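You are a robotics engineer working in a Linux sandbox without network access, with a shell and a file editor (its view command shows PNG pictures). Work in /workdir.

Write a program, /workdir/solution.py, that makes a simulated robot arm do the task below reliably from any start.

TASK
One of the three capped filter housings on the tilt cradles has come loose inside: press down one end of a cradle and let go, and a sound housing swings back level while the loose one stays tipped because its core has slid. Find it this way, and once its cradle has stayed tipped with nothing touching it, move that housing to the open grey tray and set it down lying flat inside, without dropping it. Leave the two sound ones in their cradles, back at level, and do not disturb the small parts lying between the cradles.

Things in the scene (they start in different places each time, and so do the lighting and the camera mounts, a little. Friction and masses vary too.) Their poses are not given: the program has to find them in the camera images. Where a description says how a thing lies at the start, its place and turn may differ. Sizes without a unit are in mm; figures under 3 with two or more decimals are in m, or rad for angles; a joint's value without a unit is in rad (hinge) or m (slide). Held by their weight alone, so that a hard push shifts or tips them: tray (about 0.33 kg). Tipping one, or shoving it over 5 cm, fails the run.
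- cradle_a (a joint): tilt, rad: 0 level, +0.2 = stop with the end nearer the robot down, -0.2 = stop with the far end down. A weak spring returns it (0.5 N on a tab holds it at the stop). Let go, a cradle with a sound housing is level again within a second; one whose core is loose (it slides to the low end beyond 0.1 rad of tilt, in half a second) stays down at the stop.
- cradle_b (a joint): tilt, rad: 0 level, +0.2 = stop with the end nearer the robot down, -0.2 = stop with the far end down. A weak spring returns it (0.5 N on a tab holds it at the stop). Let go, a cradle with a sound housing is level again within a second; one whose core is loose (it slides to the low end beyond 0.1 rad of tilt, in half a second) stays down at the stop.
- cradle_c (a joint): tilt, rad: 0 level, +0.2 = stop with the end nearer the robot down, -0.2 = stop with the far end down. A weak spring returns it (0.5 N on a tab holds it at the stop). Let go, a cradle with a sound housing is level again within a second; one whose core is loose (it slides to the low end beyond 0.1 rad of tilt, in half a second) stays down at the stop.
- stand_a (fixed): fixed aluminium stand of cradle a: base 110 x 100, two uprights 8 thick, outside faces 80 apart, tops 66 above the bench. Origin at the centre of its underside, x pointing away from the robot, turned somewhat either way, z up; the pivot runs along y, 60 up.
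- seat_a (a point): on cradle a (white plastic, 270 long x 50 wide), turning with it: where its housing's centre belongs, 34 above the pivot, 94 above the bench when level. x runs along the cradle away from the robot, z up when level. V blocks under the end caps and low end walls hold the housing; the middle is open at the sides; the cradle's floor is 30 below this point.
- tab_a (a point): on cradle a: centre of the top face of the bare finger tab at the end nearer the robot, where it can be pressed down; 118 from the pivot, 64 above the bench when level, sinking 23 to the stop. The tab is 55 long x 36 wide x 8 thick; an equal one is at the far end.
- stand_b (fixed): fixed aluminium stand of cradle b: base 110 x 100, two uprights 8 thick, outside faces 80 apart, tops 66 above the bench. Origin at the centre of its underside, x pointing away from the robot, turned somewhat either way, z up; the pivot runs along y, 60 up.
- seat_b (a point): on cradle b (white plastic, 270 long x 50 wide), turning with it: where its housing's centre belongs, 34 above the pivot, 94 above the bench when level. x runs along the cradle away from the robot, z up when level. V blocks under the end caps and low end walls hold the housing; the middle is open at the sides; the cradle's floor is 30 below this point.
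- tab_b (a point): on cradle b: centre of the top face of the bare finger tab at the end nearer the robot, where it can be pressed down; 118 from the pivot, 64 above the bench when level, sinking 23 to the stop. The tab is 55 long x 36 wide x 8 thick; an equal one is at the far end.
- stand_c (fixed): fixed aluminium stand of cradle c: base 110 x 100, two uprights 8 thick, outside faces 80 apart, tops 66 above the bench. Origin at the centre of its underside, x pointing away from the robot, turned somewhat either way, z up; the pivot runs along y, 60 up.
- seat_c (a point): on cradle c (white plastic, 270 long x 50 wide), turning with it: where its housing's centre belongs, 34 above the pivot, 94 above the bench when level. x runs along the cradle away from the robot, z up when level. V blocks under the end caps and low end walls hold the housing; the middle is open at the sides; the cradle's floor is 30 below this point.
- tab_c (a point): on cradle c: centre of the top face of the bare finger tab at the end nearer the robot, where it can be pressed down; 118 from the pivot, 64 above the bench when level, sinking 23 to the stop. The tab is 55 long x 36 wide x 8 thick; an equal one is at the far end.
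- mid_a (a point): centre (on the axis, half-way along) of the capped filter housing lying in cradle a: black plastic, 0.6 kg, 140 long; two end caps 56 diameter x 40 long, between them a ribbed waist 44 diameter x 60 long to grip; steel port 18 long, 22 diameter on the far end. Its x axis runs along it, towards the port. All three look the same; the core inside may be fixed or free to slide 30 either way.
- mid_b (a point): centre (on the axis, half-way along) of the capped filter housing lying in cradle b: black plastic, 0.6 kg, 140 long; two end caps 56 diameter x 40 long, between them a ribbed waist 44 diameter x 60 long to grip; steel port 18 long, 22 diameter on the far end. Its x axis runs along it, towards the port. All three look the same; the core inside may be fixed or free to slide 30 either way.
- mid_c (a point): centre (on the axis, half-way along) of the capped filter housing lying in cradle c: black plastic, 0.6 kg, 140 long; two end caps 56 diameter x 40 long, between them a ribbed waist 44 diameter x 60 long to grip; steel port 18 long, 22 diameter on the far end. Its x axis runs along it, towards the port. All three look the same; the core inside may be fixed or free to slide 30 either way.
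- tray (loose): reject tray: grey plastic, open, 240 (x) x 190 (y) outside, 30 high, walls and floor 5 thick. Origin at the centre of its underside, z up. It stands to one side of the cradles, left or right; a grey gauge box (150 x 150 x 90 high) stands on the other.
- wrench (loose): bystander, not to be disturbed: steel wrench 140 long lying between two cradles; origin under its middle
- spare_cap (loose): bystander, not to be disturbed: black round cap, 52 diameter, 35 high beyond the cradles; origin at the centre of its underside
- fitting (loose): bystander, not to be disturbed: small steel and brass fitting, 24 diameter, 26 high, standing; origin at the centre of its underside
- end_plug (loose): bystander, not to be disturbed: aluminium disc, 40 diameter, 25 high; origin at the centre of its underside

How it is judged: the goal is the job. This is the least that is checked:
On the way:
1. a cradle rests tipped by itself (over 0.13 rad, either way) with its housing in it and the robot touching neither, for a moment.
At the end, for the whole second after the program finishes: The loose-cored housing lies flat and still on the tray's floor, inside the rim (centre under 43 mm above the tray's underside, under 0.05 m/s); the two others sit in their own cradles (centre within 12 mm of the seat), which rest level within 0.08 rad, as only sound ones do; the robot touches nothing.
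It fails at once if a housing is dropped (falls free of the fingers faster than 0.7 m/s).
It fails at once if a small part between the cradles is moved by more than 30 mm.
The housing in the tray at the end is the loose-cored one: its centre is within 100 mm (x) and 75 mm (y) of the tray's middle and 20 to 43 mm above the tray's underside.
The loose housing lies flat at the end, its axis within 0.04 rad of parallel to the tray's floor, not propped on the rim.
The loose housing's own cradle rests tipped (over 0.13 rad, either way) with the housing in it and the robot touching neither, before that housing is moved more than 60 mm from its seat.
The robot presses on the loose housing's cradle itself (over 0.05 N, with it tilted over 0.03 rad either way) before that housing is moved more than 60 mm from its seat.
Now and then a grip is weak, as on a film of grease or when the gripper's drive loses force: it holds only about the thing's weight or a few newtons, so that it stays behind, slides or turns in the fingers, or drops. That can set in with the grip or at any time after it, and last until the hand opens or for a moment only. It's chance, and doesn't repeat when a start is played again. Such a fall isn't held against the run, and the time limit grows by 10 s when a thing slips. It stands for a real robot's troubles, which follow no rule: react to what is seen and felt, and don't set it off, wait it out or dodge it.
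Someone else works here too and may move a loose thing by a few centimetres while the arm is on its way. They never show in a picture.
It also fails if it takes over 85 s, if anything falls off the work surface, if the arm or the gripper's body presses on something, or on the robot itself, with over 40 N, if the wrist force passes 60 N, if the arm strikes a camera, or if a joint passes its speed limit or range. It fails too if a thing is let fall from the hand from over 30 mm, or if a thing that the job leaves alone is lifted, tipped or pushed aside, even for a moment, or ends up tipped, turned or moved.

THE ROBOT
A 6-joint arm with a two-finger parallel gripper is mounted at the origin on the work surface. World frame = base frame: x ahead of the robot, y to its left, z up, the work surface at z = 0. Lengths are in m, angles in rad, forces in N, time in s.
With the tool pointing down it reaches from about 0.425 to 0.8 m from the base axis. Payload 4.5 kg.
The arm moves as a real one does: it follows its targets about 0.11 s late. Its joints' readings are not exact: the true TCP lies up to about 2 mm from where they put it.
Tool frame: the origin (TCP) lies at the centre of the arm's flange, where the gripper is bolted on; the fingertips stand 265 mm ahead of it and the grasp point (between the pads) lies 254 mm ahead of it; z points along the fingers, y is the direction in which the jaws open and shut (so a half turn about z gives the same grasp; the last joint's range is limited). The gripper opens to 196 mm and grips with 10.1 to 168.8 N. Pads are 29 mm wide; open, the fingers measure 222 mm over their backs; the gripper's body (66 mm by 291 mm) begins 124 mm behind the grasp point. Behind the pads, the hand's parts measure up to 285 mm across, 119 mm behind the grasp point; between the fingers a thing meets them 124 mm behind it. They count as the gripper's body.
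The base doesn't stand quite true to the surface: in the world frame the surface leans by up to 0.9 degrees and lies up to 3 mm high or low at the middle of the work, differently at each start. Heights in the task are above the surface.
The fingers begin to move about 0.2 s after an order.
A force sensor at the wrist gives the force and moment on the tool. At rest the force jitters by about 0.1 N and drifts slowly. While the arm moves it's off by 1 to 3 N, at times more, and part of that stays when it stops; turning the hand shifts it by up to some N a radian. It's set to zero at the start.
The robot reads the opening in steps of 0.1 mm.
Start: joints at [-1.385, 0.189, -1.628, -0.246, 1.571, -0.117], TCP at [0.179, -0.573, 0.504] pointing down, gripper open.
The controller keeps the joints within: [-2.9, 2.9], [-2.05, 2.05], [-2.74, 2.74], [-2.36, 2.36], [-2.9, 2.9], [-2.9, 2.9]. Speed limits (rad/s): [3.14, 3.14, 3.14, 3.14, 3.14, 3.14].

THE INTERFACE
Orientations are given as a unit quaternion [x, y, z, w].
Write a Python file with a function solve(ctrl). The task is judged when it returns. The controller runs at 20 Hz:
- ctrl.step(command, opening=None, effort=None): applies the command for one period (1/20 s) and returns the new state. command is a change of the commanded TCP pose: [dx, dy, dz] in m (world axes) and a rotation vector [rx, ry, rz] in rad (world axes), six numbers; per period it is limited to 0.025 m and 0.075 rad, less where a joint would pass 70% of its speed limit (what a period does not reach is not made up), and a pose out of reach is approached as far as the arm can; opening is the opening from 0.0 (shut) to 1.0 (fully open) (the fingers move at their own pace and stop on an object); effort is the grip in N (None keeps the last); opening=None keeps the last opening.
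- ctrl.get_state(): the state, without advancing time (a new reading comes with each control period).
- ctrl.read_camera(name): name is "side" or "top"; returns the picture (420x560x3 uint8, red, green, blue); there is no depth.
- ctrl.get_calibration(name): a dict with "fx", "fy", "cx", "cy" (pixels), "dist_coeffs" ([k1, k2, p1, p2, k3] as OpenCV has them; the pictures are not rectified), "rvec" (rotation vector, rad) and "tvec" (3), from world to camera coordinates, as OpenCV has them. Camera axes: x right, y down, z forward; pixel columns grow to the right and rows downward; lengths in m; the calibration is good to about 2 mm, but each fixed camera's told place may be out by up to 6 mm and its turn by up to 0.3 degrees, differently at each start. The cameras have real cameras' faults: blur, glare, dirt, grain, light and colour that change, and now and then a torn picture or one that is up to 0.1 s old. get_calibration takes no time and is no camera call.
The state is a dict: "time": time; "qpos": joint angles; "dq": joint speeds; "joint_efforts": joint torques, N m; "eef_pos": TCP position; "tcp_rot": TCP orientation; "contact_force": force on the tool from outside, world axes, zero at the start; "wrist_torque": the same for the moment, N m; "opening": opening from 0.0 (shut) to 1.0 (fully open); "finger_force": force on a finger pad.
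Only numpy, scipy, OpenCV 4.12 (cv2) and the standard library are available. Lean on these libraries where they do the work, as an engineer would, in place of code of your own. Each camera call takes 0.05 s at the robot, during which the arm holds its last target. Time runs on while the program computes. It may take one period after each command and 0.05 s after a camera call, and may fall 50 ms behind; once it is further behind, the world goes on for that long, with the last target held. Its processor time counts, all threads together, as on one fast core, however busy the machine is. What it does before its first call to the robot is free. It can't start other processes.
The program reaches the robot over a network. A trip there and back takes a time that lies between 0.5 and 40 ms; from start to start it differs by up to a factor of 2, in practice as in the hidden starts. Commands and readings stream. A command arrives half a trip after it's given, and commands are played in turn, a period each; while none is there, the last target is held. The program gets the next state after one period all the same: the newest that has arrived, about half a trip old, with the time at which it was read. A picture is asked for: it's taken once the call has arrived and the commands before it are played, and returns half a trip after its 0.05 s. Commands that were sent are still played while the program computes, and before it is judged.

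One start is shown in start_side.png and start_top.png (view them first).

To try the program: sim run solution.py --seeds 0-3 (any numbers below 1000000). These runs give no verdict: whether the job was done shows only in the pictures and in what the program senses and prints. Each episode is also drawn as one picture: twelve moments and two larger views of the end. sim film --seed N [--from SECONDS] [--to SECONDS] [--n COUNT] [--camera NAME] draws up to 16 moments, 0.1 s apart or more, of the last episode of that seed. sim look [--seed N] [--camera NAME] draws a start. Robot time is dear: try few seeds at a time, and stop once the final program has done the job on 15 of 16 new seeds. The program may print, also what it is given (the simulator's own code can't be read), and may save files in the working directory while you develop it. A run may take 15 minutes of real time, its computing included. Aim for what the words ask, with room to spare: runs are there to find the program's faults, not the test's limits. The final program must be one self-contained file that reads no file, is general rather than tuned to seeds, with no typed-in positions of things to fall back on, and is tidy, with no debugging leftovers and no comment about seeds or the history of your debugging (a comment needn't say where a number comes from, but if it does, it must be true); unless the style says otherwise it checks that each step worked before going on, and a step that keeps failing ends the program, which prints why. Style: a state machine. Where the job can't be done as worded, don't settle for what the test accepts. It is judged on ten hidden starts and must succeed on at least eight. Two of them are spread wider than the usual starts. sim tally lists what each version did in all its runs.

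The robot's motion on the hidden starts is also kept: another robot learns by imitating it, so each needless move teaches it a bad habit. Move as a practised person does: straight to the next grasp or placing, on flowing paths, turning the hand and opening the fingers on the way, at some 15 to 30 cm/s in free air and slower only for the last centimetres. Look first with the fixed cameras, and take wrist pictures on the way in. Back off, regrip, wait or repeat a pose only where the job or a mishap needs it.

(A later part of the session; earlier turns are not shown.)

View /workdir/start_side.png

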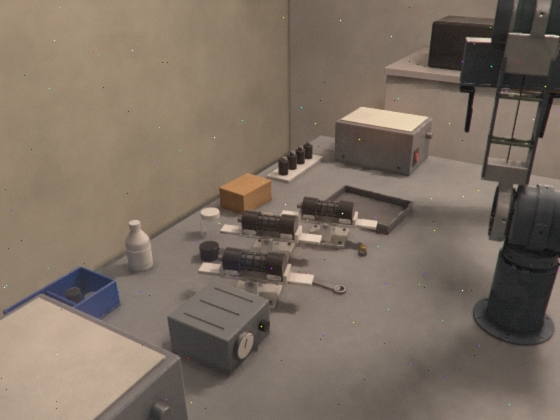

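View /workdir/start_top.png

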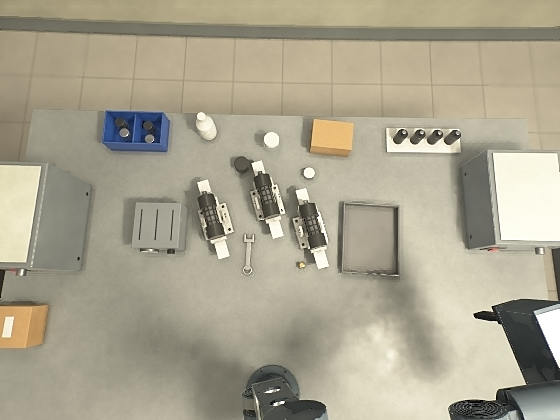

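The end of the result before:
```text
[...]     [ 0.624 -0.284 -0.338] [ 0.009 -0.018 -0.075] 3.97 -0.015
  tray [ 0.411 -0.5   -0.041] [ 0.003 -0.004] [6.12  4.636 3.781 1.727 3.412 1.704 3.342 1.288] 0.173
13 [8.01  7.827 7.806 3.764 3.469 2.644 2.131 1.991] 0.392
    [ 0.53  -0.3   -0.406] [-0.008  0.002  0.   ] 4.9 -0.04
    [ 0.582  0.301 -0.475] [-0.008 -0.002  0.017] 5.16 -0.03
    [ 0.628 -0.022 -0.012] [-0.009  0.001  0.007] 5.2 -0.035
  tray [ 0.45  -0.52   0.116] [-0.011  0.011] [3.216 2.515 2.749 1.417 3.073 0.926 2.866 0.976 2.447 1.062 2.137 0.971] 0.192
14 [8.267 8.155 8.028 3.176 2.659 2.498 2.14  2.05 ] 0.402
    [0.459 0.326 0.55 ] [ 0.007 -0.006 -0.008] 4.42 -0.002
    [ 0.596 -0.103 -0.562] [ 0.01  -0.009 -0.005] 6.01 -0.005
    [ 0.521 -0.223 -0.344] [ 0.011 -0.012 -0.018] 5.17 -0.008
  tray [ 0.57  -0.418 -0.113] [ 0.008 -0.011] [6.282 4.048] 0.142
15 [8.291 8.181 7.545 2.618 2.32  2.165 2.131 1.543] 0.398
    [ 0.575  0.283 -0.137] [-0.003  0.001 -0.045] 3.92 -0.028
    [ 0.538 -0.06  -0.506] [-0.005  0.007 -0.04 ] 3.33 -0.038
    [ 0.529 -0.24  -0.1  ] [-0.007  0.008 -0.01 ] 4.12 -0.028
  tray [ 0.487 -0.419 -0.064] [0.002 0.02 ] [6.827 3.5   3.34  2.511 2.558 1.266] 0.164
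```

View /workdir/t0.png

View /workdir/s0.png

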